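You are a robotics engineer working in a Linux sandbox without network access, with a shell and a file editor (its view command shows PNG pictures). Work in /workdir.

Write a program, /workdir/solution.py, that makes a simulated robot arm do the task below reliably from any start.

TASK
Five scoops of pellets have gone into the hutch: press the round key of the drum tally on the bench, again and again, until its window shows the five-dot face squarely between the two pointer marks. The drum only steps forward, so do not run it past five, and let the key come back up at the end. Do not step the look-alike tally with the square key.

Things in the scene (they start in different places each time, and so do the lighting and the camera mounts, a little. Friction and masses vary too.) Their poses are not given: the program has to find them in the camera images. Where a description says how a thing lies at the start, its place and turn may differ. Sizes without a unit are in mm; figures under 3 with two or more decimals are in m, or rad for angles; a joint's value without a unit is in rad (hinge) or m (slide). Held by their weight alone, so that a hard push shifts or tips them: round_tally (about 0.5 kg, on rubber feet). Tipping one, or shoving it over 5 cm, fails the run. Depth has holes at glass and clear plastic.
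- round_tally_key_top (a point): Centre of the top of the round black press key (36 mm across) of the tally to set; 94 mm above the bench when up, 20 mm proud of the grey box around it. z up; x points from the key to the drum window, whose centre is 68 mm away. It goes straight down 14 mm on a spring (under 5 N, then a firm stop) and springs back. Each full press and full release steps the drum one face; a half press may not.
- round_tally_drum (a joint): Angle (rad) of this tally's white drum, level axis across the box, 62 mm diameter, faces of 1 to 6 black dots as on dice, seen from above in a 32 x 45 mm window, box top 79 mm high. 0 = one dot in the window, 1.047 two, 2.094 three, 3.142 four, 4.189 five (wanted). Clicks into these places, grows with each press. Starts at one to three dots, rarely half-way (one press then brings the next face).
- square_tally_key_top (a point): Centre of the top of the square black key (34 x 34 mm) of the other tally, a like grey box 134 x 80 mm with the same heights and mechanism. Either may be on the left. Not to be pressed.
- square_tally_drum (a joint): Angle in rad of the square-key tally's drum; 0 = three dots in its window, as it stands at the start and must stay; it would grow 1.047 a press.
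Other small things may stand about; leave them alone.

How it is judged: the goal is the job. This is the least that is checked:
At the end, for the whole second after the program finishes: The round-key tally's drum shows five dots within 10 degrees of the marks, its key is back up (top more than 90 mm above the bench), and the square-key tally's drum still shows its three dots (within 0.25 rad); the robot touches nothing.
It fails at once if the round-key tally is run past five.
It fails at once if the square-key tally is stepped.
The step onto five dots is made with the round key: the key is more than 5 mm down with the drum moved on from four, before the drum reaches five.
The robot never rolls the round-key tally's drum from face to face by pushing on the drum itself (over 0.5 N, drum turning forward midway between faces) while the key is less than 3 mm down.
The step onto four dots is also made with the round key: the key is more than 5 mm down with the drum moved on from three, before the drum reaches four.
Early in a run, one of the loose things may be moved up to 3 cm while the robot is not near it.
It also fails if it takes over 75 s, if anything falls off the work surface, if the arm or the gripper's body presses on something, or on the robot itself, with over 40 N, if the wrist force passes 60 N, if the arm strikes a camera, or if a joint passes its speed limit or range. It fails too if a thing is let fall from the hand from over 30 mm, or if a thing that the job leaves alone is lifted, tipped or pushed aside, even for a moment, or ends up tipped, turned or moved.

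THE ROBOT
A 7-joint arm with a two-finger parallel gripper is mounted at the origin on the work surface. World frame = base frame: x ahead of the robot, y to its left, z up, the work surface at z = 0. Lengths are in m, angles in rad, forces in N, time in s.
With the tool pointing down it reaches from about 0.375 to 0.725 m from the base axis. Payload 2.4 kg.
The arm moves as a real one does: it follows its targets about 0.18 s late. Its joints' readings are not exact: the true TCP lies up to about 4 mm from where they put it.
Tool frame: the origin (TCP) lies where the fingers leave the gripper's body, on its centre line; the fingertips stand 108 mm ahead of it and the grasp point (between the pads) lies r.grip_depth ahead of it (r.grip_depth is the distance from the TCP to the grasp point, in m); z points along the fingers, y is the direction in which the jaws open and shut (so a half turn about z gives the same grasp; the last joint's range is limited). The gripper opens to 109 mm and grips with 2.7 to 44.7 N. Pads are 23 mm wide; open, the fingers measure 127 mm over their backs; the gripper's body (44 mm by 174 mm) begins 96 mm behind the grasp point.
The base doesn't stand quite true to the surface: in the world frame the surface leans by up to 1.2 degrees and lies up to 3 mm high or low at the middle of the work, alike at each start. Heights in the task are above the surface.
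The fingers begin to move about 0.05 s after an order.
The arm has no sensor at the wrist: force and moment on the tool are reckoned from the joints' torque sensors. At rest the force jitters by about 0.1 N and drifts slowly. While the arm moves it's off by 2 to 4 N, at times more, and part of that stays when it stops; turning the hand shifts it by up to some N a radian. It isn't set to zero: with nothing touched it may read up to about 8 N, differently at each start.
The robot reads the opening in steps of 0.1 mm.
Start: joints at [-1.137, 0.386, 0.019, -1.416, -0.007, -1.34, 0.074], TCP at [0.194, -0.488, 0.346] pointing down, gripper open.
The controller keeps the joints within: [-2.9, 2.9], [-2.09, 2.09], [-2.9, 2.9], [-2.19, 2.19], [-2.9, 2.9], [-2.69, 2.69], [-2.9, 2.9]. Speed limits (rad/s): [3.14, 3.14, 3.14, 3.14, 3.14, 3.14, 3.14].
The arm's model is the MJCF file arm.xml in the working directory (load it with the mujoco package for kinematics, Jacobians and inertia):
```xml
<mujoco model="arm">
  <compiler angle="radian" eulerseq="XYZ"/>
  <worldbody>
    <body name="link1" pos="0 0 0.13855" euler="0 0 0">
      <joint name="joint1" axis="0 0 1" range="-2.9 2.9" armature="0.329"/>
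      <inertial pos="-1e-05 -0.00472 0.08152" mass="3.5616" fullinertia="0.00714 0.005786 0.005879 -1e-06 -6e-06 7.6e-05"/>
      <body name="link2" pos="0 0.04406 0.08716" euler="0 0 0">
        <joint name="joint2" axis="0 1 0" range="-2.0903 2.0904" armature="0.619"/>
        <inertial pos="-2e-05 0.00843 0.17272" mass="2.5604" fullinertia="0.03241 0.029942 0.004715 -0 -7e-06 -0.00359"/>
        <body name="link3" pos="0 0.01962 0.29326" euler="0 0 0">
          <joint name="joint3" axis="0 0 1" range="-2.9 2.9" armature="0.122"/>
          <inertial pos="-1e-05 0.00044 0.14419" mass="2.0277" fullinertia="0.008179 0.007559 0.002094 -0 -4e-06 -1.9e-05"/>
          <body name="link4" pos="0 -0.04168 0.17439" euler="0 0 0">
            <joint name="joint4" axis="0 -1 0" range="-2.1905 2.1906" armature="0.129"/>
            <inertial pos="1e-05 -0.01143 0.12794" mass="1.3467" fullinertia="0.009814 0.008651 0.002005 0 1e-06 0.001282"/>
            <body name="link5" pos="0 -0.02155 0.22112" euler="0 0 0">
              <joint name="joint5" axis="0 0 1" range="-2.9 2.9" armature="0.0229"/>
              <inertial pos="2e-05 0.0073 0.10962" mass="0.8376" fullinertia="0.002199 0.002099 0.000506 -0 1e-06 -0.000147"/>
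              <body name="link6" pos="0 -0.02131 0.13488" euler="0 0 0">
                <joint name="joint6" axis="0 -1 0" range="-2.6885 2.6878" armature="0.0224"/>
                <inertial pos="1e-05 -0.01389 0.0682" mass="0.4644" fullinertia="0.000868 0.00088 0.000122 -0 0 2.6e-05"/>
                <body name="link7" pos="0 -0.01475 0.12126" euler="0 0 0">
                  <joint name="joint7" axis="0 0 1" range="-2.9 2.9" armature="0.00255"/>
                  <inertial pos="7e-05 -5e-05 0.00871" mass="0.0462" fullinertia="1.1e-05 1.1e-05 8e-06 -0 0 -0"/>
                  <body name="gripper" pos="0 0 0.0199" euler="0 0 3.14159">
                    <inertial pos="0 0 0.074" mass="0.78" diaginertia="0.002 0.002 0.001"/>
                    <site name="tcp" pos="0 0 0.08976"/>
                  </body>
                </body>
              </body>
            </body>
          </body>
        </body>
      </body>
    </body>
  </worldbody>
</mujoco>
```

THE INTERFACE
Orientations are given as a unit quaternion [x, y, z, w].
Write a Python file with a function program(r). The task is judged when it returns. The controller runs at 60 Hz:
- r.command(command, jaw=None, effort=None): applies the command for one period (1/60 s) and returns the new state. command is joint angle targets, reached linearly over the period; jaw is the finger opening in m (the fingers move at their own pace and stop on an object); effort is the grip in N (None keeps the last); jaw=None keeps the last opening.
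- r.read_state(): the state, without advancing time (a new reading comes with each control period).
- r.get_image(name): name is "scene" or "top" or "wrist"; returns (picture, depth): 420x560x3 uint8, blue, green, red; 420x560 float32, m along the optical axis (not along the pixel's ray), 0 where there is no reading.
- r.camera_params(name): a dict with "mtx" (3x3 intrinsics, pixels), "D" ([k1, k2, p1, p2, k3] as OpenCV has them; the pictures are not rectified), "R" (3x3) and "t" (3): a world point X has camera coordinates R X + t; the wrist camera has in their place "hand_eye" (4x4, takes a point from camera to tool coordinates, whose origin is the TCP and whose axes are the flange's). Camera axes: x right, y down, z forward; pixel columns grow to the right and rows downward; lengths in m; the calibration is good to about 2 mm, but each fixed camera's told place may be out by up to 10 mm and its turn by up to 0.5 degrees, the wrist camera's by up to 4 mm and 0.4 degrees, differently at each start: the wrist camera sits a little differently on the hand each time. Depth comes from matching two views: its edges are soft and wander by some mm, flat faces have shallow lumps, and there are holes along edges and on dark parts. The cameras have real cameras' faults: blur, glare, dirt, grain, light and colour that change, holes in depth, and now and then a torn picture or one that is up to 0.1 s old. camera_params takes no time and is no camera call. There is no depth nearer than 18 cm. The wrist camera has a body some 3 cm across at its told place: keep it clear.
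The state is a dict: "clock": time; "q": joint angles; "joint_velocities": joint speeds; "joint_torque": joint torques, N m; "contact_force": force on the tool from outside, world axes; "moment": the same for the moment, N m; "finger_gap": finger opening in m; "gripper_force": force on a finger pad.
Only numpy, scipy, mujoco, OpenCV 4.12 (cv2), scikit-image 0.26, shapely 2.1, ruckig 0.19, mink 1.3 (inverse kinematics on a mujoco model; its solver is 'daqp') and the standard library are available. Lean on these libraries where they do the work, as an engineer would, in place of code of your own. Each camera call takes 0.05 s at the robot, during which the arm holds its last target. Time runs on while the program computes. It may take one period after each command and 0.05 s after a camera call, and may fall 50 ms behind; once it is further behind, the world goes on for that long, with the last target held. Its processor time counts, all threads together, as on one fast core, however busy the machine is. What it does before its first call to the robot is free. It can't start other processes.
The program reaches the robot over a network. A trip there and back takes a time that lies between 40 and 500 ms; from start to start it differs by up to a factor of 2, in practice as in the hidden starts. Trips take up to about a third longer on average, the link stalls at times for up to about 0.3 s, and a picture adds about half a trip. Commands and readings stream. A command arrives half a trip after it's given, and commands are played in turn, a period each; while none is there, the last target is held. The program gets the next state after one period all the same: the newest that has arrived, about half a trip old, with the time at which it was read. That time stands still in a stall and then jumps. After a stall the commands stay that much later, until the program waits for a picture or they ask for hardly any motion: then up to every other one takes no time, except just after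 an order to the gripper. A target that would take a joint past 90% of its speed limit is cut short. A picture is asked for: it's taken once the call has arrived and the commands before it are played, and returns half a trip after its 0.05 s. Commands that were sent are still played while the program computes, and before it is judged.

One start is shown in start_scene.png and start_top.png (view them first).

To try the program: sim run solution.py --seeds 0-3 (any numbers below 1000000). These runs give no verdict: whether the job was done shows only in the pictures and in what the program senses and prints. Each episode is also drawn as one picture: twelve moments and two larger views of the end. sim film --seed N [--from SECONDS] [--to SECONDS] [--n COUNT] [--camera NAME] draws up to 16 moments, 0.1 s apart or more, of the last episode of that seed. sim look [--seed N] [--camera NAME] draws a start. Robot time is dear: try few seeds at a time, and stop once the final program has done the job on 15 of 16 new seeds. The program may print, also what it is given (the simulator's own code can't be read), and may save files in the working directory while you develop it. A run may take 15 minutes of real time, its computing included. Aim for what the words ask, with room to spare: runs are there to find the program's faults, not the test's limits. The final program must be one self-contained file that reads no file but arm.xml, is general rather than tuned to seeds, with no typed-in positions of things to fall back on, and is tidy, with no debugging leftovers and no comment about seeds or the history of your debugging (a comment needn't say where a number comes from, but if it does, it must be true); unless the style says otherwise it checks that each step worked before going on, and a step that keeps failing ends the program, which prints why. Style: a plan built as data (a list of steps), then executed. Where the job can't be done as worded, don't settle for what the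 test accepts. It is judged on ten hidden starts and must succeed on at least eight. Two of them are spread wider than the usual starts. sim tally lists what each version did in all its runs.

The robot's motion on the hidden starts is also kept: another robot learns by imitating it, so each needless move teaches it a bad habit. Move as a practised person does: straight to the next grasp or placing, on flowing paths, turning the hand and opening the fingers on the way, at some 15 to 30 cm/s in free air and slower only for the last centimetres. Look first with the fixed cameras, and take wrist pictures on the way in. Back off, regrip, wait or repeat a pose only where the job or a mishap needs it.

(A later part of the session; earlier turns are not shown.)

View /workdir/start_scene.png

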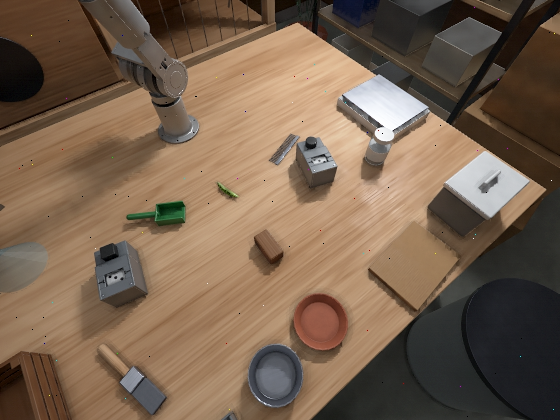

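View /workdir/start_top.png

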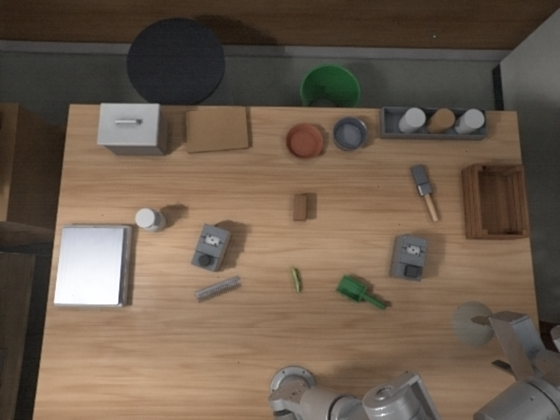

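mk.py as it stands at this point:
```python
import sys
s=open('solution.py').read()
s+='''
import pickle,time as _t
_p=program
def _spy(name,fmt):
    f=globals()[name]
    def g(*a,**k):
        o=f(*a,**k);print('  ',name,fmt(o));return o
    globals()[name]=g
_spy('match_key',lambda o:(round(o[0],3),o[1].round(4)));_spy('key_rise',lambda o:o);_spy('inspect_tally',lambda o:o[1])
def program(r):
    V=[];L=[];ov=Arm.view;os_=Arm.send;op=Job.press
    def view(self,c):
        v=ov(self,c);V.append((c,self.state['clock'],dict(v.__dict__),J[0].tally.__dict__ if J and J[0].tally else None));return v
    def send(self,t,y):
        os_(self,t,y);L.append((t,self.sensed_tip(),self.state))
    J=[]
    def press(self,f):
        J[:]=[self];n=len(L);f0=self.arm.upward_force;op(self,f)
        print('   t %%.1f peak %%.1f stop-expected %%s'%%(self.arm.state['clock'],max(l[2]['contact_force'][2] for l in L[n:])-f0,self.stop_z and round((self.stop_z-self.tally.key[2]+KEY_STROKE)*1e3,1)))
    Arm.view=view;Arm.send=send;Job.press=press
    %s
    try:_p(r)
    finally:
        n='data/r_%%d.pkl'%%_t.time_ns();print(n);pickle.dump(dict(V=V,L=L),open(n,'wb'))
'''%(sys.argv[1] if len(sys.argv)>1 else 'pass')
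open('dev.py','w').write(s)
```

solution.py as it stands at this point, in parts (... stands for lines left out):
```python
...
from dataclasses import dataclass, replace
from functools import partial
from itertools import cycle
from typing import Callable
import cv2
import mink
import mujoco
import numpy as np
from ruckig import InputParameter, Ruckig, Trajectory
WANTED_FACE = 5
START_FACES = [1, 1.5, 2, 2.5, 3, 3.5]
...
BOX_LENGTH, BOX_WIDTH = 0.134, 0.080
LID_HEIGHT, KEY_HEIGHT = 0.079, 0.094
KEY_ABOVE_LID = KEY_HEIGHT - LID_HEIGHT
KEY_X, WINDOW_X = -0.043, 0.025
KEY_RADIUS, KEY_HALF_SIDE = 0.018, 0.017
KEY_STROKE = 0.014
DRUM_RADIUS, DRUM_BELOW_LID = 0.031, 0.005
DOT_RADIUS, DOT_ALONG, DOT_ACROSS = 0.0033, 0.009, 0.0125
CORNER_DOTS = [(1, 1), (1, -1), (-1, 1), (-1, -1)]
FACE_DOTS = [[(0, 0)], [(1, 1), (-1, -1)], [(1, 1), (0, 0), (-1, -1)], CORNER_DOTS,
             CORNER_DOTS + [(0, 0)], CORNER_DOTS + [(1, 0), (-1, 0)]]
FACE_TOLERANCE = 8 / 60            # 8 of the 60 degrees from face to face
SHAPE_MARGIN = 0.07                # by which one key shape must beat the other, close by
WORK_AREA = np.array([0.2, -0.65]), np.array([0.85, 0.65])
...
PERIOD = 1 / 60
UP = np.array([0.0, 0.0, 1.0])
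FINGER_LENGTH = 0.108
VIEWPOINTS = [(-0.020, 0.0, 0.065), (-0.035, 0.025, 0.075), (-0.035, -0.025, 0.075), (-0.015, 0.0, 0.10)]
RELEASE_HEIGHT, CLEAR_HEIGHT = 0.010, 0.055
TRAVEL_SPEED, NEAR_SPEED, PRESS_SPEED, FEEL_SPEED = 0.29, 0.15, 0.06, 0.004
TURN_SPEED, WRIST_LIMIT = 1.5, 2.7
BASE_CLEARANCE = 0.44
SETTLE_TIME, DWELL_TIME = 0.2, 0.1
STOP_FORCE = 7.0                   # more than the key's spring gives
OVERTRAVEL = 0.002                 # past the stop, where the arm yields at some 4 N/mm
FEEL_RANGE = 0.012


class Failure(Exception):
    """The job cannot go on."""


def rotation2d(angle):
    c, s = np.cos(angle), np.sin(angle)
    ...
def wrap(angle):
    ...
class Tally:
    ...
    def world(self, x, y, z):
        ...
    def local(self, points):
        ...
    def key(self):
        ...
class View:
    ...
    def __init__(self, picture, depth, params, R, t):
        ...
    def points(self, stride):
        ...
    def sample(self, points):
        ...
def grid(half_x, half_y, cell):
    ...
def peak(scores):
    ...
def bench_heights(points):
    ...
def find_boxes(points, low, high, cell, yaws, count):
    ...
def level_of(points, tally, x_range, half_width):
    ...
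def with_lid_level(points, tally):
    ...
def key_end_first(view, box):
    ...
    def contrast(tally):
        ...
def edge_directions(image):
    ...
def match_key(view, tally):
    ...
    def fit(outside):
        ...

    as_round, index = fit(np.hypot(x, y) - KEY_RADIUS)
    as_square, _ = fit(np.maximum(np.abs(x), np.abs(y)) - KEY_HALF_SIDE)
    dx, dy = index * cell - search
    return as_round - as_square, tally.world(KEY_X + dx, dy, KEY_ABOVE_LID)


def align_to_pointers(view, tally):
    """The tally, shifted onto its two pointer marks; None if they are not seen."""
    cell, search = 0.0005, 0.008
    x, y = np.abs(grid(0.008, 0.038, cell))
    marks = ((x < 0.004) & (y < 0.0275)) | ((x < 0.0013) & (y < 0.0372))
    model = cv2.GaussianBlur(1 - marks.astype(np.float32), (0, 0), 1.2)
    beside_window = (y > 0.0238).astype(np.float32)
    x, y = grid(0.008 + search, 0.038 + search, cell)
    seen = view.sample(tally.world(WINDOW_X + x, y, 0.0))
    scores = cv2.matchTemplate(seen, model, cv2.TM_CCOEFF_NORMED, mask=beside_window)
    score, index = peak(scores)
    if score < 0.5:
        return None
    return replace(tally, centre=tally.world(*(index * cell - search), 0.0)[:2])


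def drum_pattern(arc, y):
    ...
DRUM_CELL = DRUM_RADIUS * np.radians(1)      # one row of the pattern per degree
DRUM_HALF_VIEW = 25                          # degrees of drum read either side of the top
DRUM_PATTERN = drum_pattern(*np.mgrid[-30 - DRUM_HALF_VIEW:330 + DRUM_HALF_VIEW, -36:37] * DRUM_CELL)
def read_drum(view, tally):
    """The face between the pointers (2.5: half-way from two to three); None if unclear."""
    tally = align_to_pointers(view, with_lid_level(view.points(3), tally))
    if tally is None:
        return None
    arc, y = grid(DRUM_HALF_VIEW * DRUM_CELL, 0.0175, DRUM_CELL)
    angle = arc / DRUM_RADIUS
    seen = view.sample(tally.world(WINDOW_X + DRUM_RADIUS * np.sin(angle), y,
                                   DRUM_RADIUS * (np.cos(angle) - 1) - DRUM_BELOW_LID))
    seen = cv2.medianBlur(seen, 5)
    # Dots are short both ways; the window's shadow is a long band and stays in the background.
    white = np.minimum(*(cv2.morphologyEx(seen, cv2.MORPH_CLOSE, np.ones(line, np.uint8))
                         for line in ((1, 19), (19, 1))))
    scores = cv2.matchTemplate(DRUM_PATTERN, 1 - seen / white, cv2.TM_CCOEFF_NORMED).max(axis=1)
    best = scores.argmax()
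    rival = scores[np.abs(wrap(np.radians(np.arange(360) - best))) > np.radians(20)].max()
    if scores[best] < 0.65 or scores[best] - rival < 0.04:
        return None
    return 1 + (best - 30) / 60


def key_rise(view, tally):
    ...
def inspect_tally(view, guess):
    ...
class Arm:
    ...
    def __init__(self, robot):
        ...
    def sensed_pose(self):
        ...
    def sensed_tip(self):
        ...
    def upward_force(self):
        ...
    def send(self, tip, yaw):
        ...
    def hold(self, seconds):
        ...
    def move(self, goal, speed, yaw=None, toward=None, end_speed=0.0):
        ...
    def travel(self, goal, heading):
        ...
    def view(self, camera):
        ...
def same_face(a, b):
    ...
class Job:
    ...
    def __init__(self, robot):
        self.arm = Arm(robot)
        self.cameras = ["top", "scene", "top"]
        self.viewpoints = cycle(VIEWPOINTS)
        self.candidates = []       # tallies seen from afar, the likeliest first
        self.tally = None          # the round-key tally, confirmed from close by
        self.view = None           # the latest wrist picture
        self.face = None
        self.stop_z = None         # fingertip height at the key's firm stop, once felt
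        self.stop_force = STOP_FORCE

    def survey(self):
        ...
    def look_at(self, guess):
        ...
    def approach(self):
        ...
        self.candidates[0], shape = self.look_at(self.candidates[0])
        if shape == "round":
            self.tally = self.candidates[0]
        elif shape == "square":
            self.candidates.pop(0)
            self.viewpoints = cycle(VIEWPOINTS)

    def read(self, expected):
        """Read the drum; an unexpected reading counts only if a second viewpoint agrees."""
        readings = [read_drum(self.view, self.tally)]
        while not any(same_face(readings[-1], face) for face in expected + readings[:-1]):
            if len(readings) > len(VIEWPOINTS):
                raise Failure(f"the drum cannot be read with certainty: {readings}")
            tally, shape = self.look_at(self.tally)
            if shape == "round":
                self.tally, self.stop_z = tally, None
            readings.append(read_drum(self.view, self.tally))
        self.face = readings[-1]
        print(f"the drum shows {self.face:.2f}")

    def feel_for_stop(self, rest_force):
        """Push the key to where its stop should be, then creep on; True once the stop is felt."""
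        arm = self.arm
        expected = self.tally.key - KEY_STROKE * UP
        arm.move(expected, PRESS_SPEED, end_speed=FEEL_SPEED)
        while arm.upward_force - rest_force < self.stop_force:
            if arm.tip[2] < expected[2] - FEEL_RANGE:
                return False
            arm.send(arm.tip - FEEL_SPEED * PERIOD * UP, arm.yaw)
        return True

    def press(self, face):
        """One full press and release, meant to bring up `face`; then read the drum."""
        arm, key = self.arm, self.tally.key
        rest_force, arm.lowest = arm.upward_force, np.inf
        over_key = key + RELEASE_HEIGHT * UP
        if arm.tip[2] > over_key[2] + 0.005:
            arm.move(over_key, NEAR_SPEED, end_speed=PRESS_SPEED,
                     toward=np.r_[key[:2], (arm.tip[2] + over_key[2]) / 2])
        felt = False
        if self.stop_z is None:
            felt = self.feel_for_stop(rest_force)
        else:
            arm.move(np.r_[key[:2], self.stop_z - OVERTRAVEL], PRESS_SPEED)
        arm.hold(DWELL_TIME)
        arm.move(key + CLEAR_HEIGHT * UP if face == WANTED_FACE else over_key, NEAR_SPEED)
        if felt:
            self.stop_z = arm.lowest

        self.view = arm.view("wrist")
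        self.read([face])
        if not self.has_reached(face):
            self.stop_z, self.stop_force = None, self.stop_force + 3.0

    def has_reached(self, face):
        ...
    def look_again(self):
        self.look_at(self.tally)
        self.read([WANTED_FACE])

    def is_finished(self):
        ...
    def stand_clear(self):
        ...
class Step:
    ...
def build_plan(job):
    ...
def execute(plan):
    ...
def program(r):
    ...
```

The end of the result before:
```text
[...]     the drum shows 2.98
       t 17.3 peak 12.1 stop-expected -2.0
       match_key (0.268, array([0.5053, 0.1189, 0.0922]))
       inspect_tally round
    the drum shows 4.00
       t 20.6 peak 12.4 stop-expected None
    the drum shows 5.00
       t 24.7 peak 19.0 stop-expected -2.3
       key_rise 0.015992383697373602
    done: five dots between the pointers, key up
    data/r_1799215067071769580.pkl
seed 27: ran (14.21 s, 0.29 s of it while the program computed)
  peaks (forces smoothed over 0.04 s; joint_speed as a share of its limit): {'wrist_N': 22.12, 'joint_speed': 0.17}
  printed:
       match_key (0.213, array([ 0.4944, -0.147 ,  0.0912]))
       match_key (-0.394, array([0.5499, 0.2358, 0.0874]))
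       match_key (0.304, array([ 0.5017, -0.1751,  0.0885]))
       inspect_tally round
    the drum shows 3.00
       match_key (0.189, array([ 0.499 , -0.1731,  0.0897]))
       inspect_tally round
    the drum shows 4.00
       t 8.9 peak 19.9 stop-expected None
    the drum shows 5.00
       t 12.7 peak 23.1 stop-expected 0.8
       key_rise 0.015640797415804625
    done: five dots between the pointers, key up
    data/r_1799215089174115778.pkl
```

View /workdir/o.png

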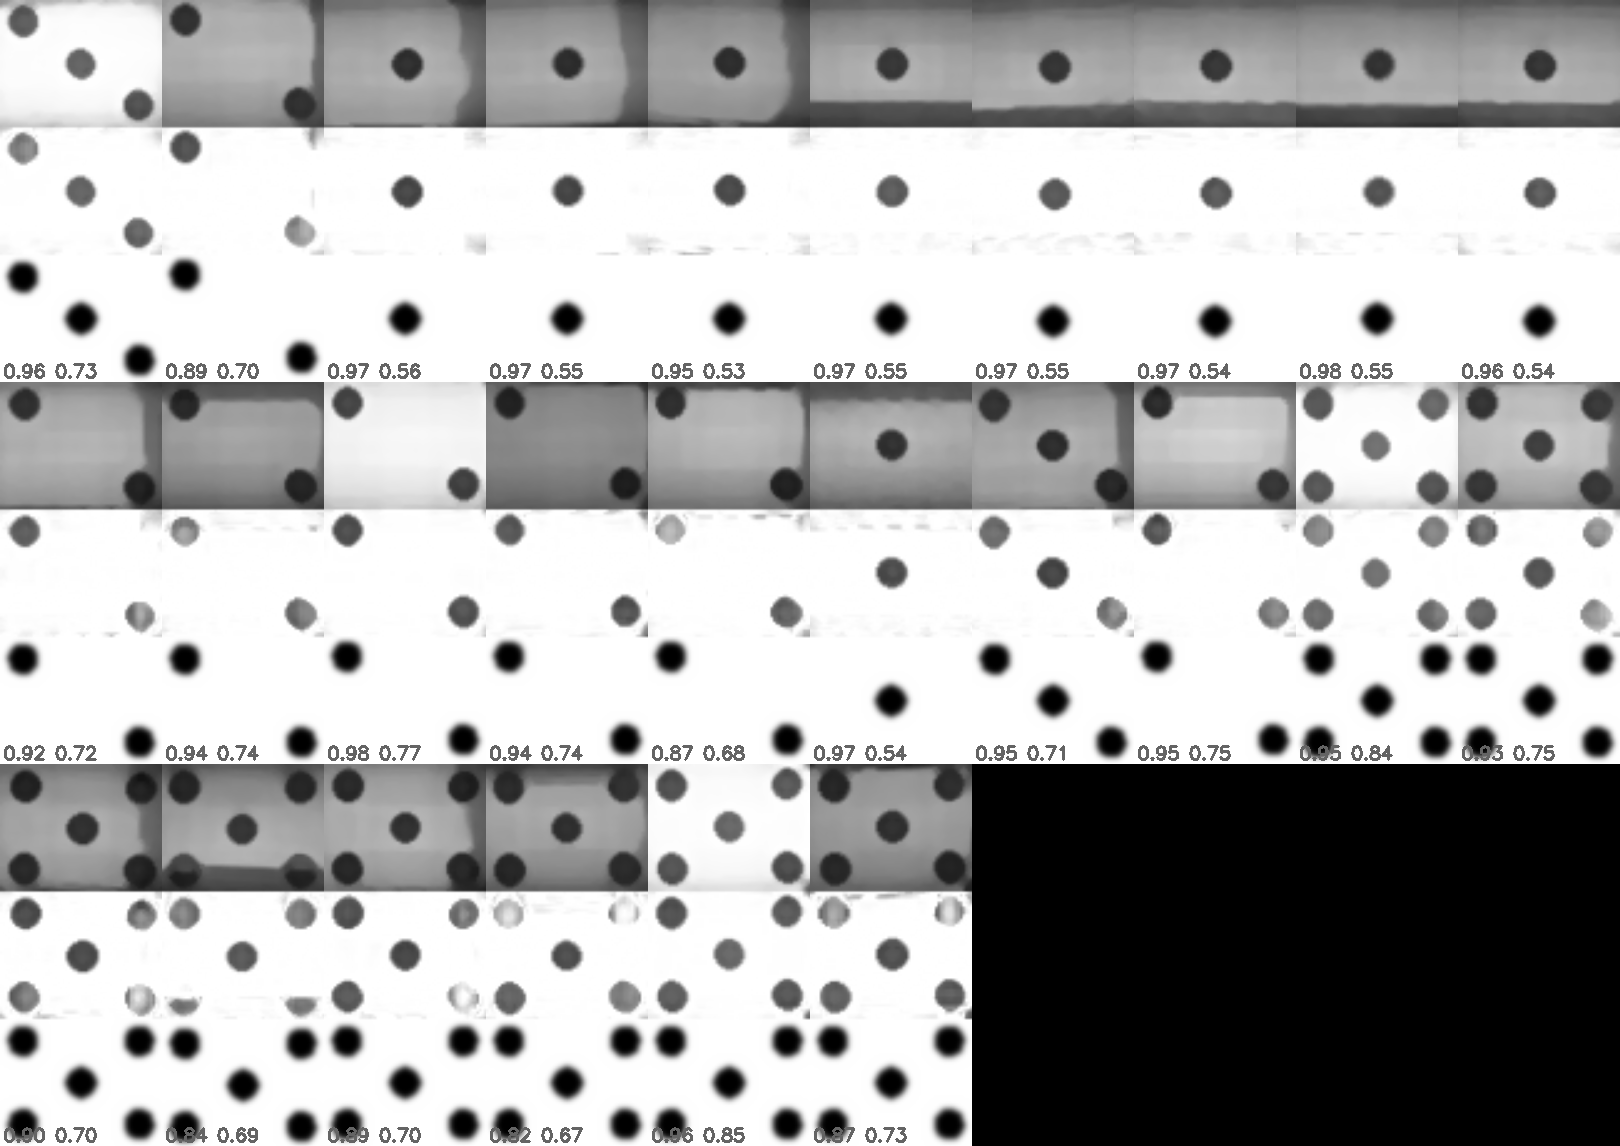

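```bash
cd /workdir; sim film --seed 25 --from 3.9 --to 6.9 --n 16 --camera wrist; cp pics/$(ls -t pics | head -1) a.png; sim film --seed 26 --from 3.9 --to 6.9 --n 16 --camera wrist; cp pics/$(ls -t pics | head -1) b.png;  sim film --seed 24 --from 3.7 --to 6.7 --n 16 --camera wrist; cp pics/$(ls -t pics | head -1) c.png; python -c "
import cv2,numpy as np
cv2.imwrite('o.png',np.hstack([cv2.imread(f)for f in('a.png','b.png')]))"
```

View /workdir/o.png

View /workdir/c.png

```text
picture: /workdir/pics/part_3_25.png
picture: /workdir/pics/part_4_26.png
picture: /workdir/pics/part_5_24.png
```

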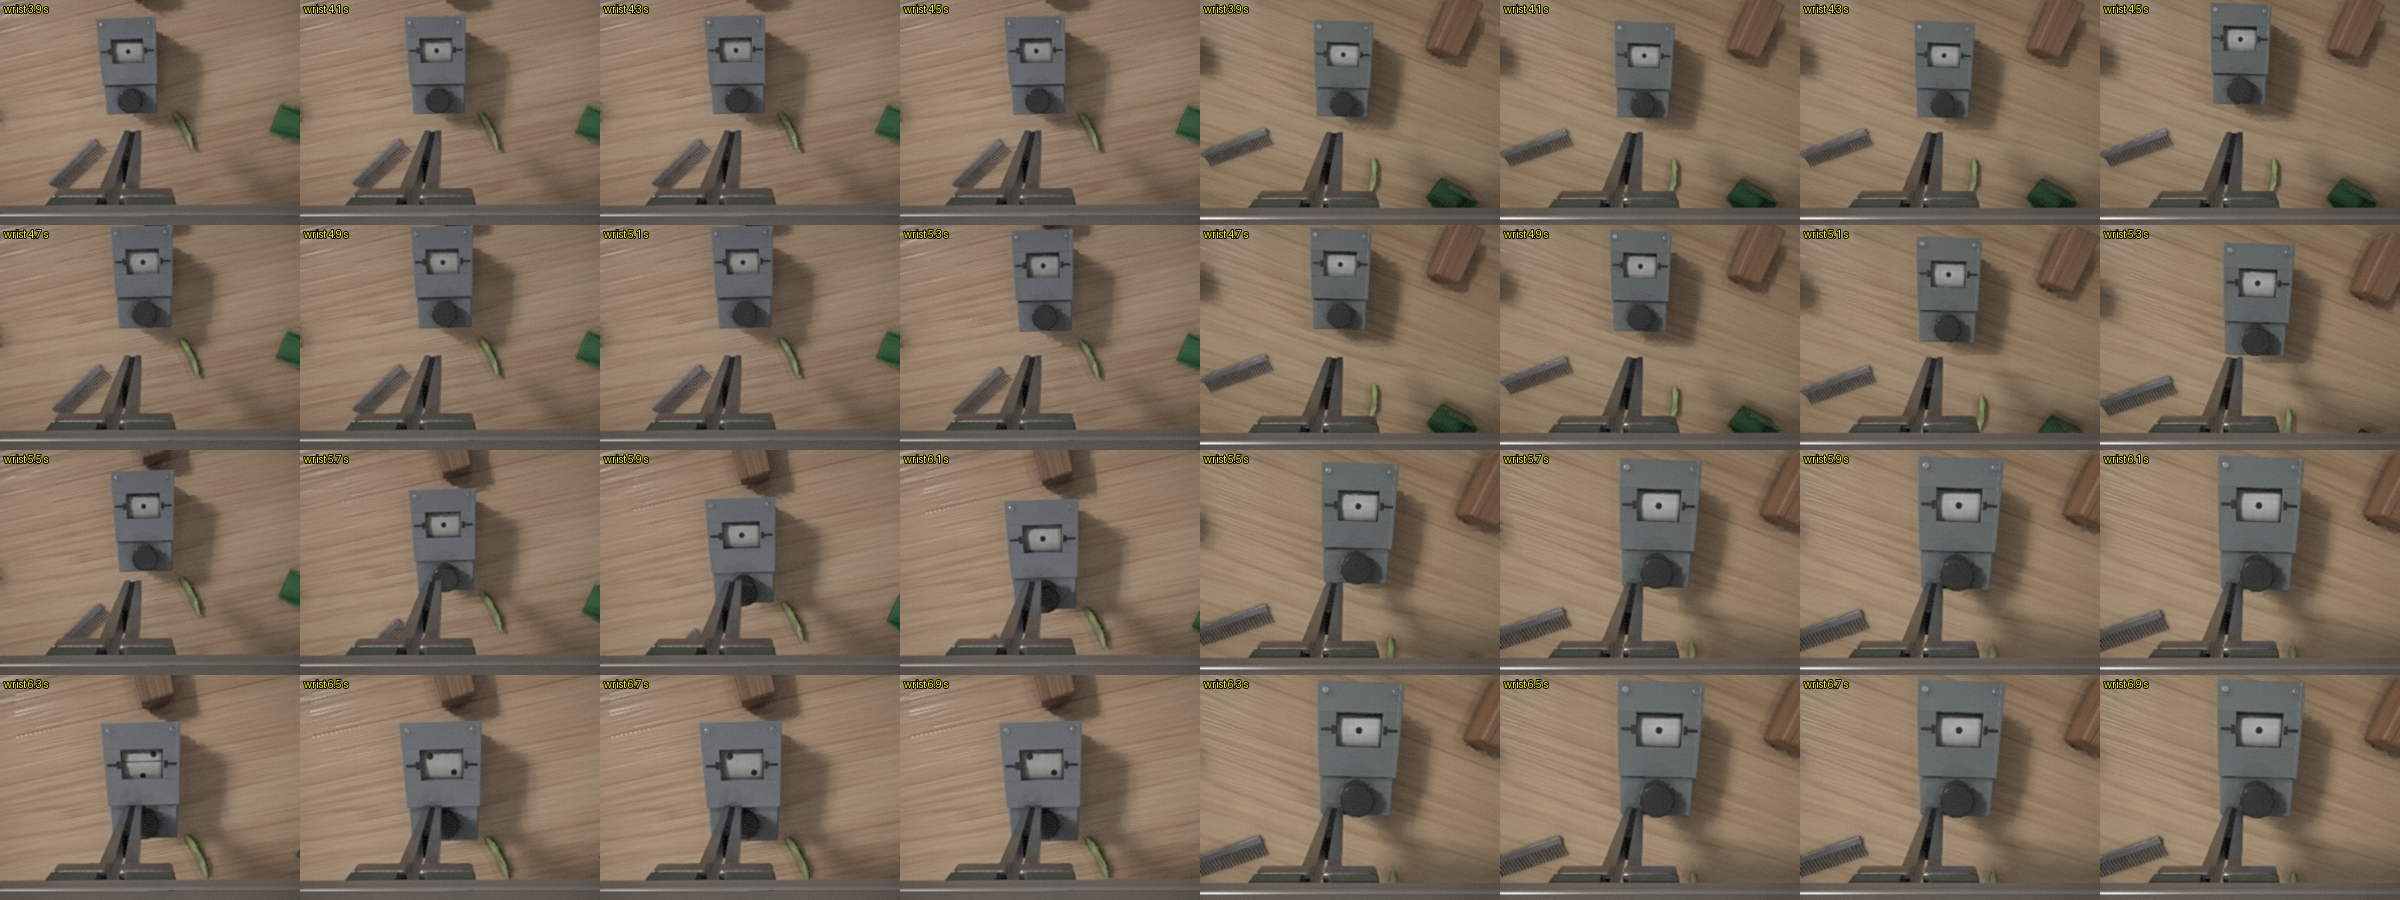

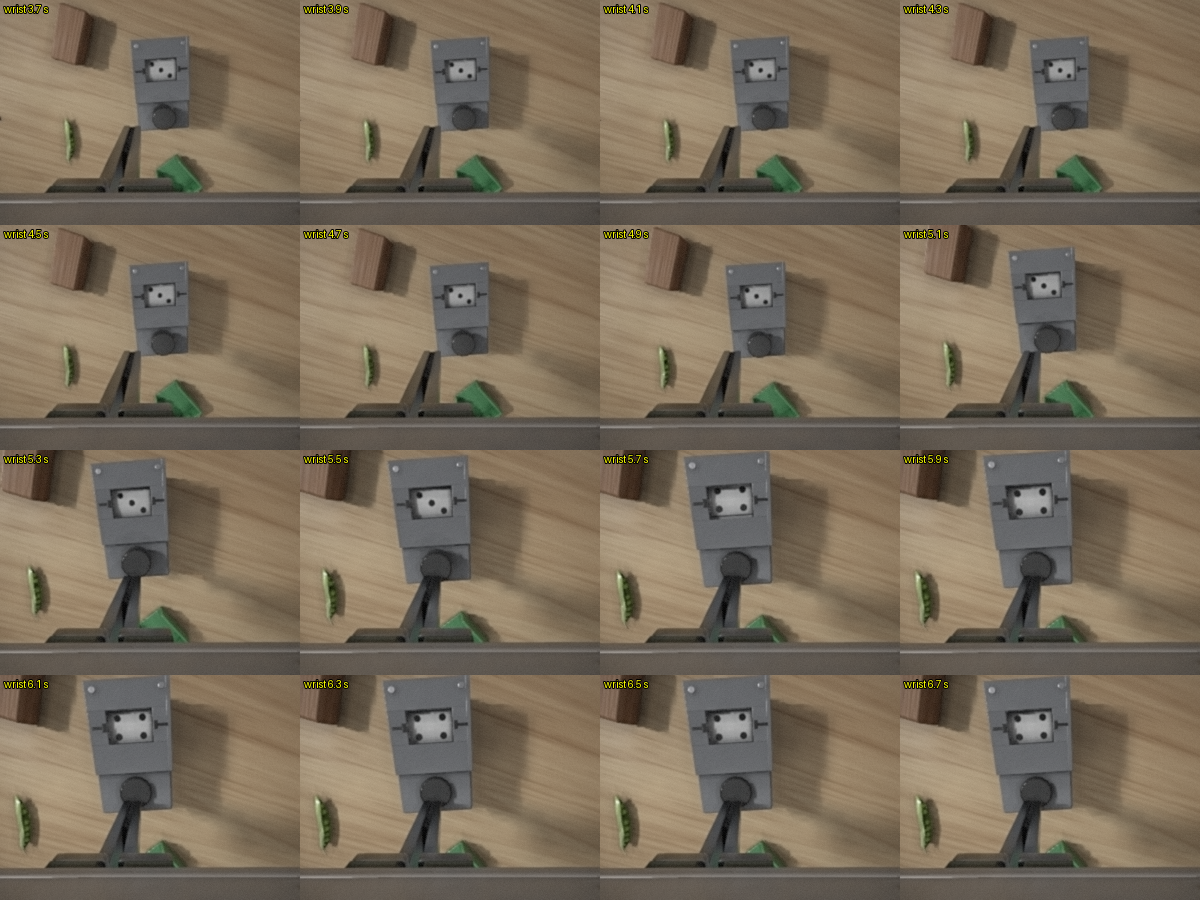

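```bash
cd /workdir; python - <<'E'
s=open('solution.py').read()
def R(a,b):
    global s
    assert a in s,a
    s=s.replace(a,b)
R('''def align_to_pointers(view, tally):''','''def align_to_pointers(view, tally, search=0.008):''')
R("    cell, search = 0.0005, 0.008\n","    cell = 0.0005\n")
R('''    white = np.minimum(*(cv2.morphologyEx(seen, cv2.MORPH_CLOSE, np.ones(line, np.uint8))
                         for line in ((1, 19), (19, 1))))
''','''    framed = np.pad(seen, 19, constant_values=np.median(seen))
    white = np.minimum(*(cv2.morphologyEx(framed, cv2.MORPH_CLOSE, np.ones(line, np.uint8))
                         for line in ((1, 19), (19, 1))))[19:-19, 19:-19]
''')
R('''    def feel_for_stop(''','''    def come_over_key(self, end_speed=0.0):
        arm, goal = self.arm, self.tally.key + RELEASE_HEIGHT * UP
        arm.move(goal, NEAR_SPEED, toward=np.r_[goal[:2], (arm.tip[2] + goal[2]) / 2],
                 end_speed=end_speed)

    def line_up(self):
        """Come just over the key and see whether the tally has been moved meanwhile."""
        self.come_over_key()
        self.view = self.arm.view("wrist")
        seen = align_to_pointers(self.view, with_lid_level(self.view.points(3), self.tally), 0.04)
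        if seen is None:
            self.relocate()
        elif np.linalg.norm(seen.centre - self.tally.centre) > AIM_TOLERANCE:
            self.tally = replace(self.tally, centre=seen.centre)
        else:
            self.lined_up = True

    def feel_for_stop(''')
R('''            tally, shape = self.look_at(self.tally)
            if shape == "round":
                self.tally, self.stop_z = tally, None
''','''            self.relocate()
''')
R('''    def read(self''','''    def relocate(self):
        tally, shape = self.look_at(self.tally)
        if shape == "round":
            self.tally, self.stop_z = tally, None

    def read(self''')
R('''            arm.move(over_key, NEAR_SPEED, end_speed=PRESS_SPEED,
                     toward=np.r_[key[:2], (arm.tip[2] + over_key[2]) / 2])
''','''            self.come_over_key(end_speed=PRESS_SPEED)
''')
R('''        self.look_at(self.tally)
        self.read([WANTED_FACE])''','''        self.relocate()
        self.read([WANTED_FACE])''')
R("        self.face = None\n","        self.face = None\n        self.lined_up = False\n")
R('''        *[Step(''','''        Step("line up over the key", job.line_up, lambda: job.lined_up, 4),
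        *[Step(''')
R("FEEL_RANGE = 0.012\n","FEEL_RANGE = 0.012\nAIM_TOLERANCE = 0.005\n")
R('''    return 1 + (best - 30) / 60''','''    return 1 + (int(best) - 30) / 60''')
open('solution.py','w').write(s)
E
cat > v8.py <<'E'
import pickle,glob,solution
from solution import *
def mv(vd):
    v=View.__new__(View);v.__dict__=vd;return v
mt=cv2.matchTemplate;last={}
def spy(a,b,m,**k):
    o=mt(a,b,m,**k);last['p' if k else 'd']=o;return o
cv2.matchTemplate=spy
for f in sorted(glob.glob('data/r_*'))[int(__import__('sys').argv[1]):]:
    d=pickle.load(open(f,'rb'));T=Tally(**d['V'][-1][3]);o=[];Y=[]
    for c,t,vd,tl in d['V'][1:]:
        v=mv(vd);a=align_to_pointers(v,with_lid_level(v.points(3),T),.04);ps=peak(last['p'])[0]
        if a is None:o.append('NOPTR %.2f'%ps);continue
        r=read_drum(v,a);sc=last['d'].max(1);b=sc.argmax();rv=sc[np.abs(wrap(np.radians(np.arange(360)-b)))>np.radians(20)].max()
        o.append('%s[%.2f %.2f p%.2f d%.0f]'%(r and round(r,1),sc[b],sc[b]-rv,ps,1e3*np.linalg.norm(a.centre-T.centre)))
        if not tl or tl['yaw'] not in Y: Y.append(tl['yaw'] if tl else None)
    print(*o,'yaws',[round(float(y),2) for y in Y if y])
E
python v8.py 0
```

```text
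3.0[0.96 0.16 p0.93 d1] 4.0[0.95 0.13 p0.92 d2] 5.0[0.94 0.07 p0.95 d2] yaws [-0.4]
2.0[0.92 0.21 p0.92 d1] 3.0[0.91 0.18 p0.92 d2] 4.0[0.93 0.14 p0.91 d1] 5.0[0.95 0.10 p0.91 d2] yaws [-0.35]
1.0[0.78 0.22 p0.86 d2] 1.0[0.81 0.23 p0.88 d1] 1.0[0.78 0.21 p0.87 d0] 2.0[0.87 0.21 p0.87 d2] 3.0[0.89 0.15 p0.87 d2] 4.0[0.93 0.14 p0.87 d2] 5.0[0.94 0.11 p0.89 d1] yaws [0.28]
1.0[0.97 0.42 p0.93 d1] 1.0[0.96 0.40 p0.95 d2] 1.0[0.96 0.41 p0.91 d1] 1.0[0.97 0.41 p0.95 d2] 1.0[0.95 0.40 p0.95 d0] 2.0[0.91 0.21 p0.91 d0] 3.0[0.92 0.18 p0.91 d1] 4.0[0.91 0.14 p0.90 d1] 5.0[0.93 0.12 p0.94 d1] yaws [0.2]
2.0[0.91 0.21 p0.94 d0] 3.0[0.90 0.16 p0.93 d2] 4.0[0.93 0.14 p0.93 d2] 5.0[0.94 0.10 p0.94 d0] yaws [0.21]
2.0[0.95 0.21 p0.94 d18] 3.0[0.94 0.19 p0.93 d3] 3.0[0.97 0.18 p0.96 d0] 4.0[0.94 0.14 p0.92 d3] 5.0[0.95 0.11 p0.93 d4] yaws [-0.11, -0.12]
2.0[0.97 0.21 p0.91 d0] 3.0[0.95 0.11 p0.79 d2] 4.0[0.97 0.13 p0.82 d1] 5.0[0.96 0.09 p0.90 d1] yaws [-0.09]
2.0[0.94 0.21 p0.93 d1] 3.0[0.93 0.16 p0.68 d1] 4.0[0.92 0.14 p0.68 d1] 5.0[0.93 0.11 p0.92 d1] yaws [-0.37]
3.0[0.93 0.14 p0.87 d4] 4.0[0.92 0.13 p0.90 d2] 4.0[0.95 0.13 p0.89 d1] 5.0[0.93 0.07 p0.92 d3] yaws [0.37, 0.37]
1.0[0.87 0.33 p0.90 d20] 2.0[0.90 0.21 p0.86 d1] 2.0[0.94 0.21 p0.90 d2] 3.0[0.93 0.17 p0.87 d0] 4.0[0.93 0.14 p0.88 d0] 4.0[0.95 0.14 p0.89 d2] 5.0[0.95 0.10 p0.89 d2] yaws [-0.19, -0.19, -0.2]
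1.0[0.90 0.40 p0.93 d23] 1.0[0.84 0.34 p0.94 d1] 1.0[0.90 0.38 p0.94 d2] 1.0[0.91 0.40 p0.90 d1] 2.0[0.92 0.21 p0.91 d1] 3.0[0.92 0.18 p0.92 d1] 4.0[0.93 0.14 p0.92 d1] 4.0[0.95 0.14 p0.94 d1] 5.0[0.95 0.11 p0.92 d0] yaws [0.28, 0.28, 0.28, 0.28]
3.0[0.95 0.18 p0.93 d3] 4.0[0.92 0.13 p0.87 d3] 4.0[0.97 0.14 p0.94 d0] 5.0[0.96 0.12 p0.94 d4] yaws [0.22, 0.22]
```

```bash
cd /workdir; python mk.py; sim run dev.py --seeds 25-26 | grep -v -e drawn -e match_key; sim run dev.py --seeds 30-33 | grep -v -e drawn ; python v8.py 12
```

```text
seed 25: ran (18.9 s, 0.3 s of it while the program computed)
  peaks (forces smoothed over 0.04 s; joint_speed as a share of its limit): {'wrist_N': 19.41, 'joint_speed': 0.22}
  printed:
       inspect_tally round
    the drum shows 1.00
    the drum shows 2.00
       t 11.1 peak 18.3 stop-expected -0.7
    the drum shows 3.00
       t 13.1 peak 4.3 stop-expected -0.7
    the drum shows 3.98
       t 15.1 peak 10.4 stop-expected -0.7
    the drum shows 5.00
       t 17.4 peak 14.8 stop-expected -0.7
       key_rise 0.01565352762654039
    done: five dots between the pointers, key up
    data/r_1799215179404612458.pkl
seed 26: ran (17.04 s, 0.23 s of it while the program computed)
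  peaks (forces smoothed over 0.04 s; joint_speed as a share of its limit): {'wrist_N': 14.39, 'joint_speed': 0.19}
  printed:
       inspect_tally round
    the drum shows 1.00
    the drum shows 2.00
       t 10.1 peak 14.5 stop-expected -1.1
    the drum shows 2.98
       t 11.8 peak 11.7 stop-expected -1.1
    the drum shows 4.00
       t 13.5 peak 10.9 stop-expected -1.1
    the drum shows 5.00
       t 15.6 peak 10.3 stop-expected -1.1
       key_rise 0.015885765446999336
    done: five dots between the pointers, key up
    data/r_1799215177581794679.pkl
2 run
seed 30: ran (13.08 s, 0.27 s of it while the program computed)
  peaks (forces smoothed over 0.04 s; joint_speed as a share of its limit): {'wrist_N': 16.62, 'joint_speed': 0.2}
  printed:
       match_key (-0.232, array([ 0.4854, -0.0338,  0.0805]))
       match_key (0.31, array([0.517 , 0.2445, 0.0787]))
       match_key (0.198, array([0.5467, 0.2612, 0.0864]))
       inspect_tally round
    the drum shows 2.00
    the drum shows 2.98
       t 8.0 peak 15.8 stop-expected 2.5
    the drum shows 3.98
       t 9.7 peak 8.7 stop-expected 2.5
    the drum shows 5.00
       t 11.6 peak 8.4 stop-expected 2.5
       key_rise 0.015908178551931856
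    done: five dots between the pointers, key up
    data/r_1799215200044313201.pkl
seed 31: ran (13.75 s, 0.23 s of it while the program computed)
  peaks (forces smoothed over 0.04 s; joint_speed as a share of its limit): {'wrist_N': 16.32, 'joint_speed': 0.17}
  printed:
       match_key (-0.184, array([0.5853, 0.166 , 0.0873]))
       match_key (0.218, array([ 0.5084, -0.2444,  0.0877]))
       match_key (0.178, array([ 0.4845, -0.247 ,  0.0904]))
       inspect_tally round
    the drum shows 1.00
    the drum shows 1.98
       t 6.8 peak 15.2 stop-expected 0.5
    the drum shows 3.00
       t 8.5 peak 9.8 stop-expected 0.5
    the drum shows 4.00
       t 10.3 peak 5.1 stop-expected 0.5
    the drum shows 5.00
       t 12.3 peak 10.1 stop-expected 0.5
       key_rise 0.015823922379656255
    done: five dots between the pointers, key up
    data/r_1799215201100897204.pkl
seed 32: ran (14.92 s, 0.23 s of it while the program computed)
  peaks (forces smoothed over 0.04 s; joint_speed as a share of its limit): {'wrist_N': 14.18, 'joint_speed': 0.17}
  printed:
       match_key (0.358, array([ 0.5023, -0.1323,  0.0893]))
       match_key (-0.199, array([0.5399, 0.3384, 0.0902]))
       match_key (0.333, array([ 0.5035, -0.1461,  0.0921]))
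       inspect_tally round
    the drum shows 2.00
    the drum shows 3.00
       t 9.6 peak 15.1 stop-expected -1.9
    the drum shows 4.00
       t 11.4 peak 10.9 stop-expected -1.9
    the drum shows 5.00
       t 13.5 peak 9.2 stop-expected -1.9
       key_rise 0.015361294207521345
    done: five dots between the pointers, key up
    data/r_1799215202802407968.pkl
seed 33: ran (13.12 s, 0.22 s of it while the program computed)
  peaks (forces smoothed over 0.04 s; joint_speed as a share of its limit): {'wrist_N': 16.1, 'joint_speed': 0.16}
  printed:
       match_key (0.244, array([ 0.573 , -0.1975,  0.095 ]))
       match_key (-0.262, array([0.4579, 0.3308, 0.0945]))
       match_key (0.375, array([ 0.5831, -0.1853,  0.0888]))
       inspect_tally round
    the drum shows 2.00
    the drum shows 3.00
       t 7.7 peak 14.7 stop-expected 1.0
    the drum shows 4.00
       t 9.5 peak 7.6 stop-expected 1.0
    the drum shows 5.00
       t 11.6 peak 9.2 stop-expected 1.0
       key_rise 0.015689141265004702
    done: five dots between the pointers, key up
    data/r_1799215200004741353.pkl
4 run
1.0[0.90 0.40 p0.92 d29] 1.0[0.86 0.35 p0.93 d9] 1.0[0.87 0.35 p0.94 d0] 1.0[0.86 0.37 p0.92 d3] 2.0[0.91 0.21 p0.92 d5] 3.0[0.93 0.19 p0.91 d6] 4.0[0.93 0.14 p0.92 d6] 5.0[0.95 0.11 p0.92 d5] yaws [0.28]
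1.0[0.86 0.32 p0.92 d27] 1.0[0.82 0.29 p0.93 d8] 1.0[0.81 0.30 p0.96 d0] 1.0[0.83 0.32 p0.95 d1] 2.0[0.91 0.21 p0.92 d7] 3.0[0.93 0.17 p0.92 d7] 4.0[0.94 0.14 p0.92 d7] 5.0[0.95 0.10 p0.92 d8] yaws [-0.19]
2.0[0.92 0.21 p0.95 d0] 2.0[0.90 0.20 p0.94 d2] 3.0[0.92 0.15 p0.94 d1] 4.0[0.94 0.14 p0.95 d2] 5.0[0.94 0.12 p0.95 d2] yaws [0.06]
2.0[0.93 0.21 p0.92 d2] 2.0[0.94 0.21 p0.95 d2] 3.0[0.92 0.18 p0.93 d1] 4.0[0.94 0.14 p0.93 d2] 5.0[0.95 0.10 p0.94 d2] yaws [-0.07]
1.0[0.76 0.18 p0.91 d0] 1.0[0.79 0.23 p0.90 d1] 2.0[0.82 0.17 p0.89 d1] 3.0[0.87 0.17 p0.92 d2] 4.0[0.91 0.13 p0.92 d2] 5.0[0.92 0.13 p0.93 d2] yaws [-0.42]
2.0[0.91 0.20 p0.92 d32] 2.0[0.90 0.20 p0.93 d9] 2.0[0.89 0.20 p0.92 d0] 2.0[0.89 0.20 p0.92 d2] 3.0[0.89 0.16 p0.91 d5] 4.0[0.92 0.13 p0.91 d5] 5.0[0.94 0.12 p0.92 d5] yaws [0.19]
```

```bash
cd /workdir; python - <<'E'
s=open('solution.py').read()
a='''            self.tally = replace(self.tally, centre=seen.centre)
'''
assert a in s
s=s.replace(a,a+'''            self.come_over_key()
            self.arm.hold(SETTLE_TIME)
''')
open('solution.py','w').write(s)
E
python mk.py "
    osv=Job.survey
    def survey(self):
        osv(self);self.candidates.reverse()
    Job.survey=survey
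    def press2(self,f):
        if f<5:
            for dz in (.0075,.009):
                self.arm.move(self.tally.key-dz*UP,.03);self.arm.hold(.3);print('   part way',dz,read_drum(self.arm.view('wrist'),self.tally))
        press(self,f)
    Job.press=press2"; sim run dev.py --seeds 31 | grep -v drawn
cat > t.py <<'E'
from solution import *
class Fake:
    def __init__(s):s.q=np.array([-1.137,.386,.019,-1.416,-.007,-1.34,.074]);s.Q=[s.q]
    def read_state(s):return dict(q=s.q,contact_force=np.zeros(3))
    def command(s,q,**k):s.q=q.copy();s.Q.append(s.q);return s.read_state()
w=[]
for rad in(.375,.55,.725):
  for b in(-.9,0,.9):
    for h in(-3,-1.5,0,1.5,3):
        f=Fake();a=Arm(f);t=Tally(np.zeros(2),h,.079);t.centre=rad*np.array([np.cos(b),np.sin(b)])-t.key[:2]
        try:
            a.travel(t.world(KEY_X-.02,0.,.08),h);a.move(t.key+.01*UP,.15);a.move(t.key-.02*UP,.06)
        except Failure as e:print(rad,b,h,e)
        Q=np.array(f.Q);w.append(np.r_[abs(np.diff(Q,axis=0)).max()*60,abs(Q).max(0)])
print(np.max(w,0).round(2))
E
python t.py
```

```text
seed 31: ran (24.48 s, 0.31 s of it while the program computed)
  peaks (forces smoothed over 0.04 s; joint_speed as a share of its limit): {'wrist_N': 16.23, 'joint_speed': 0.22}
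  printed:
       match_key (-0.184, array([0.5853, 0.166 , 0.0873]))
       match_key (0.218, array([ 0.5084, -0.2444,  0.0877]))
       match_key (-0.253, array([0.5783, 0.1516, 0.0884]))
       inspect_tally square
       match_key (0.151, array([ 0.4864, -0.2459,  0.0908]))
       inspect_tally round
    the drum shows 1.00
       part way 0.0075 1.4166666666666667
       part way 0.009 1.9833333333333334
    the drum shows 2.00
       t 13.0 peak 15.4 stop-expected 0.1
       part way 0.0075 2.45
       part way 0.009 3.0
    the drum shows 3.00
       t 17.0 peak 8.4 stop-expected 0.1
       part way 0.0075 3.466666666666667
       part way 0.009 4.0
    the drum shows 4.00
       t 21.0 peak 9.0 stop-expected 0.1
    the drum shows 5.00
       t 23.0 peak 10.6 stop-expected 0.1
       key_rise 0.01574956352400113
    done: five dots between the pointers, key up
    data/r_1799215260129539857.pkl
1 run
[1.59 1.14 0.98 0.03 2.11 0.02 1.6  2.8 ]
```

```bash
cd /workdir; python - <<'E'
s=open('solution.py').read()
a='''            self.stop_z, self.stop_force = None, self.stop_force + 3.0
'''
assert a in s
s=s.replace(a,'''            self.stop_z, self.stop_force = None, FIRM_STOP_FORCE
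''').replace("OVERTRAVEL = ","FIRM_STOP_FORCE = 12.0             # after a press that did not step the drum\nOVERTRAVEL = ")
s=s.replace('''    """The tally, shifted onto''','''    """The tally, shifted onto''').replace("Sub","Sub")
open('solution.py','w').write(s)
E
sed -n '1,60p;395,560p' solution.py; sim run solution.py --seeds 100-103 | grep -v drawn
```

```text
"""Step the round-key drum tally until its window shows five dots.

The top camera finds both tallies and picks the one with the round key. The wrist
camera confirms it, aims the shut fingers at the key and reads the drum after
every press. The steps are listed in build_plan() and carried out by execute().
"""
from dataclasses import dataclass, replace
from functools import partial
from itertools import cycle
from typing import Callable

import cv2
import mink
import mujoco
import numpy as np
from ruckig import InputParameter, Ruckig, Trajectory

WANTED_FACE = 5
START_FACES = [1, 1.5, 2, 2.5, 3, 3.5]

# Tally geometry (m). Tally frame: origin mid-box, x from the key to the window.
BOX_LENGTH, BOX_WIDTH = 0.134, 0.080
LID_HEIGHT, KEY_HEIGHT = 0.079, 0.094
KEY_ABOVE_LID = KEY_HEIGHT - LID_HEIGHT
KEY_X, WINDOW_X = -0.043, 0.025
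KEY_RADIUS, KEY_HALF_SIDE = 0.018, 0.017
KEY_STROKE = 0.014
DRUM_RADIUS, DRUM_BELOW_LID = 0.031, 0.005
DOT_RADIUS, DOT_ALONG, DOT_ACROSS = 0.0033, 0.009, 0.0125
CORNER_DOTS = [(1, 1), (1, -1), (-1, 1), (-1, -1)]
FACE_DOTS = [[(0, 0)], [(1, 1), (-1, -1)], [(1, 1), (0, 0), (-1, -1)], CORNER_DOTS,
             CORNER_DOTS + [(0, 0)], CORNER_DOTS + [(1, 0), (-1, 0)]]
FACE_TOLERANCE = 8 / 60            # 8 of the 60 degrees from face to face
SHAPE_MARGIN = 0.07                # by which one key shape must beat the other, close by
WORK_AREA = np.array([0.2, -0.65]), np.array([0.85, 0.65])

# Motion (m, s, rad, N). Places are those of the fingertips, from the raised key's top.
PERIOD = 1 / 60
UP = np.array([0.0, 0.0, 1.0])
FINGER_LENGTH = 0.108
VIEWPOINTS = [(-0.020, 0.0, 0.065), (-0.035, 0.025, 0.075), (-0.035, -0.025, 0.075), (-0.015, 0.0, 0.10)]
RELEASE_HEIGHT, CLEAR_HEIGHT = 0.010, 0.055
TRAVEL_SPEED, NEAR_SPEED, PRESS_SPEED, FEEL_SPEED = 0.29, 0.15, 0.06, 0.004
TURN_SPEED, WRIST_LIMIT = 1.5, 2.7
BASE_CLEARANCE = 0.44
SETTLE_TIME, DWELL_TIME = 0.2, 0.1
STOP_FORCE = 7.0                   # more than the key's spring gives
FIRM_STOP_FORCE = 12.0             # after a press that did not step the drum
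OVERTRAVEL = 0.002                 # past the stop, where the arm yields at some 4 N/mm
FEEL_RANGE = 0.012
AIM_TOLERANCE = 0.005


class Failure(Exception):
    """The job cannot go on."""


def rotation2d(angle):
    c, s = np.cos(angle), np.sin(angle)
    return np.array([[c, -s], [s, c]])
        toward[:2] *= max(1.0, 2 * wanted / radius - 1)
        toward[2] = max(self.tip[2], goal[2])
        self.move(goal, TRAVEL_SPEED, yaw, toward)

    def view(self, camera):
        picture, depth = self.robot.get_image(camera)
        params = self.robot.camera_params(camera)
        self.state = self.robot.read_state()
        if camera != "wrist":
            return View(picture, depth, params, params["R"], params["t"])
        to_camera = np.linalg.inv(self.sensed_pose() @ params["hand_eye"])
        return View(picture, depth, params, to_camera[:3, :3], to_camera[:3, 3])


# ------------------------------------------------------------------- the job

def same_face(a, b):
    return a is not None and b is not None and abs(a - b) < FACE_TOLERANCE


class Job:
    """What is known so far, and the actions that the plan is made of."""

    def __init__(self, robot):
        self.arm = Arm(robot)
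        self.cameras = ["top", "scene", "top"]
        self.viewpoints = cycle(VIEWPOINTS)
        self.candidates = []       # tallies seen from afar, the likeliest first
        self.tally = None          # the round-key tally, confirmed from close by
        self.view = None           # the latest wrist picture
        self.face = None
        self.lined_up = False
        self.stop_z = None         # fingertip height at the key's firm stop, once felt
        self.stop_force = STOP_FORCE

    def survey(self):
        view = self.arm.view(self.cameras.pop(0))
        boxes = find_boxes(view.points(1), *WORK_AREA, 0.004, np.radians(np.arange(-90, 90, 6)), 2)
        if len(boxes) == 2 or not self.cameras:
            tallies = [key_end_first(view, box) for box in boxes]
            self.candidates = sorted(tallies, key=lambda t: -match_key(view, t)[0])

    def look_at(self, guess):
        """Inspect a tally from the next viewpoint; each one puts glare and dirt elsewhere."""
        x, y, height = next(self.viewpoints)
        self.arm.travel(guess.world(KEY_X + x, y, KEY_ABOVE_LID + height), guess.yaw)
        self.arm.hold(SETTLE_TIME)
        self.view = self.arm.view("wrist")
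        return inspect_tally(self.view, guess)

    def approach(self):
        if not self.candidates:
            raise Failure("no tally in view has a round key")
        self.candidates[0], shape = self.look_at(self.candidates[0])
        if shape == "round":
            self.tally = self.candidates[0]
        elif shape == "square":
            self.candidates.pop(0)
            self.viewpoints = cycle(VIEWPOINTS)

    def relocate(self):
        tally, shape = self.look_at(self.tally)
        if shape == "round":
            self.tally, self.stop_z = tally, None

    def read(self, expected):
        """Read the drum; an unexpected reading counts only if a second viewpoint agrees."""
        readings = [read_drum(self.view, self.tally)]
        while not any(same_face(readings[-1], face) for face in expected + readings[:-1]):
            if len(readings) > len(VIEWPOINTS):
                raise Failure(f"the drum cannot be read with certainty: {readings}")
            self.relocate()
            readings.append(read_drum(self.view, self.tally))
        self.face = readings[-1]
        print(f"the drum shows {self.face:.2f}")

    def come_over_key(self, end_speed=0.0):
        arm, goal = self.arm, self.tally.key + RELEASE_HEIGHT * UP
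        arm.move(goal, NEAR_SPEED, toward=np.r_[goal[:2], (arm.tip[2] + goal[2]) / 2],
                 end_speed=end_speed)

    def line_up(self):
        """Come just over the key and see whether the tally has been moved meanwhile."""
        self.come_over_key()
        self.view = self.arm.view("wrist")
        seen = align_to_pointers(self.view, with_lid_level(self.view.points(3), self.tally), 0.04)
        if seen is None:
            self.relocate()
        elif np.linalg.norm(seen.centre - self.tally.centre) > AIM_TOLERANCE:
            self.tally = replace(self.tally, centre=seen.centre)
            self.come_over_key()
            self.arm.hold(SETTLE_TIME)
        else:
            self.lined_up = True

    def feel_for_stop(self, rest_force):
        """Push the key to where its stop should be, then creep on; True once the stop is felt."""
        arm = self.arm
        expected = self.tally.key - KEY_STROKE * UP
        arm.move(expected, PRESS_SPEED, end_speed=FEEL_SPEED)
        while arm.upward_force - rest_force < self.stop_force:
            if arm.tip[2] < expected[2] - FEEL_RANGE:
                return False
            arm.send(arm.tip - FEEL_SPEED * PERIOD * UP, arm.yaw)
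        return True

    def press(self, face):
        """One full press and release, meant to bring up `face`; then read the drum."""
        arm, key = self.arm, self.tally.key
        rest_force, arm.lowest = arm.upward_force, np.inf
        over_key = key + RELEASE_HEIGHT * UP
        if arm.tip[2] > over_key[2] + 0.005:
            self.come_over_key(end_speed=PRESS_SPEED)
        felt = False
        if self.stop_z is None:
            felt = self.feel_for_stop(rest_force)
        else:
            arm.move(np.r_[key[:2], self.stop_z - OVERTRAVEL], PRESS_SPEED)
        arm.hold(DWELL_TIME)
        arm.move(key + CLEAR_HEIGHT * UP if face == WANTED_FACE else over_key, NEAR_SPEED)
        if felt:
            self.stop_z = arm.lowest

        self.view = arm.view("wrist")
        self.read([face])
        if not self.has_reached(face):
            self.stop_z, self.stop_force = None, FIRM_STOP_FORCE

    def has_reached(self, face):
        return self.face > face - 0.3

    def look_again(self):
        self.relocate()
        self.read([WANTED_FACE])

    def is_finished(self):
        rise = key_rise(self.view, self.tally)
        return same_face(self.face, WANTED_FACE) and rise is not None and rise > KEY_ABOVE_LID - 0.004

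    def stand_clear(self):
        if self.tally is not None and self.arm.tip[2] < self.tally.key[2] + CLEAR_HEIGHT - 0.001:
            self.arm.hold(DWELL_TIME)
            self.arm.move(np.r_[self.arm.tip[:2], self.tally.key[2] + CLEAR_HEIGHT], NEAR_SPEED)


@dataclass
class Step:
    name: str
    action: Callable[[], None]
    done: Callable[[], bool]       # asked before and after each try
    tries: int


def build_plan(job):
    return [
        Step("find the tallies", job.survey, lambda: bool(job.candidates), len(job.cameras)),
        Step("go to the round key", job.approach, lambda: job.tally is not None, 6),
        Step("read the drum", partial(job.read, START_FACES), lambda: job.face is not None, 1),
        Step("line up over the key", job.line_up, lambda: job.lined_up, 4),
        *[Step(f"press to {face} dots", partial(job.press, face), partial(job.has_reached, face), 3)
          for face in range(2, WANTED_FACE + 1)],
        Step("see five dots and the key up", job.look_again, job.is_finished, 2),
    ]


def execute(plan):
seed 100: ran (16.97 s, 0.23 s of it while the program computed)
  peaks (forces smoothed over 0.04 s; joint_speed as a share of its limit): {'wrist_N': 14.98, 'joint_speed': 0.21}
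  printed:
    the drum shows 1.00
    the drum shows 2.02
    the drum shows 3.00
    the drum shows 4.00
    the drum shows 5.02
    done: five dots between the pointers, key up
seed 101: ran (16.16 s, 0.24 s of it while the program computed)
  peaks (forces smoothed over 0.04 s; joint_speed as a share of its limit): {'wrist_N': 20.86, 'joint_speed': 0.17}
  printed:
    the drum shows 1.00
    the drum shows 2.00
    the drum shows 3.00
    the drum shows 4.00
    the drum shows 5.00
    done: five dots between the pointers, key up
seed 102: ran (14.06 s, 0.25 s of it while the program computed)
  peaks (forces smoothed over 0.04 s; joint_speed as a share of its limit): {'wrist_N': 43.05, 'joint_speed': 0.21}
  printed:
    the drum shows 1.00
    the drum shows 2.00
    the drum shows 3.00
    the drum shows 3.98
    the drum shows 5.00
    done: five dots between the pointers, key up
seed 103: ran (12.24 s, 0.25 s of it while the program computed)
  peaks (forces smoothed over 0.04 s; joint_speed as a share of its limit): {'wrist_N': 16.0, 'joint_speed': 0.15}
  printed:
    the drum shows 2.00
    the drum shows 3.00
    the drum shows 3.98
    the drum shows 4.98
    done: five dots between the pointers, key up
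4 run
```

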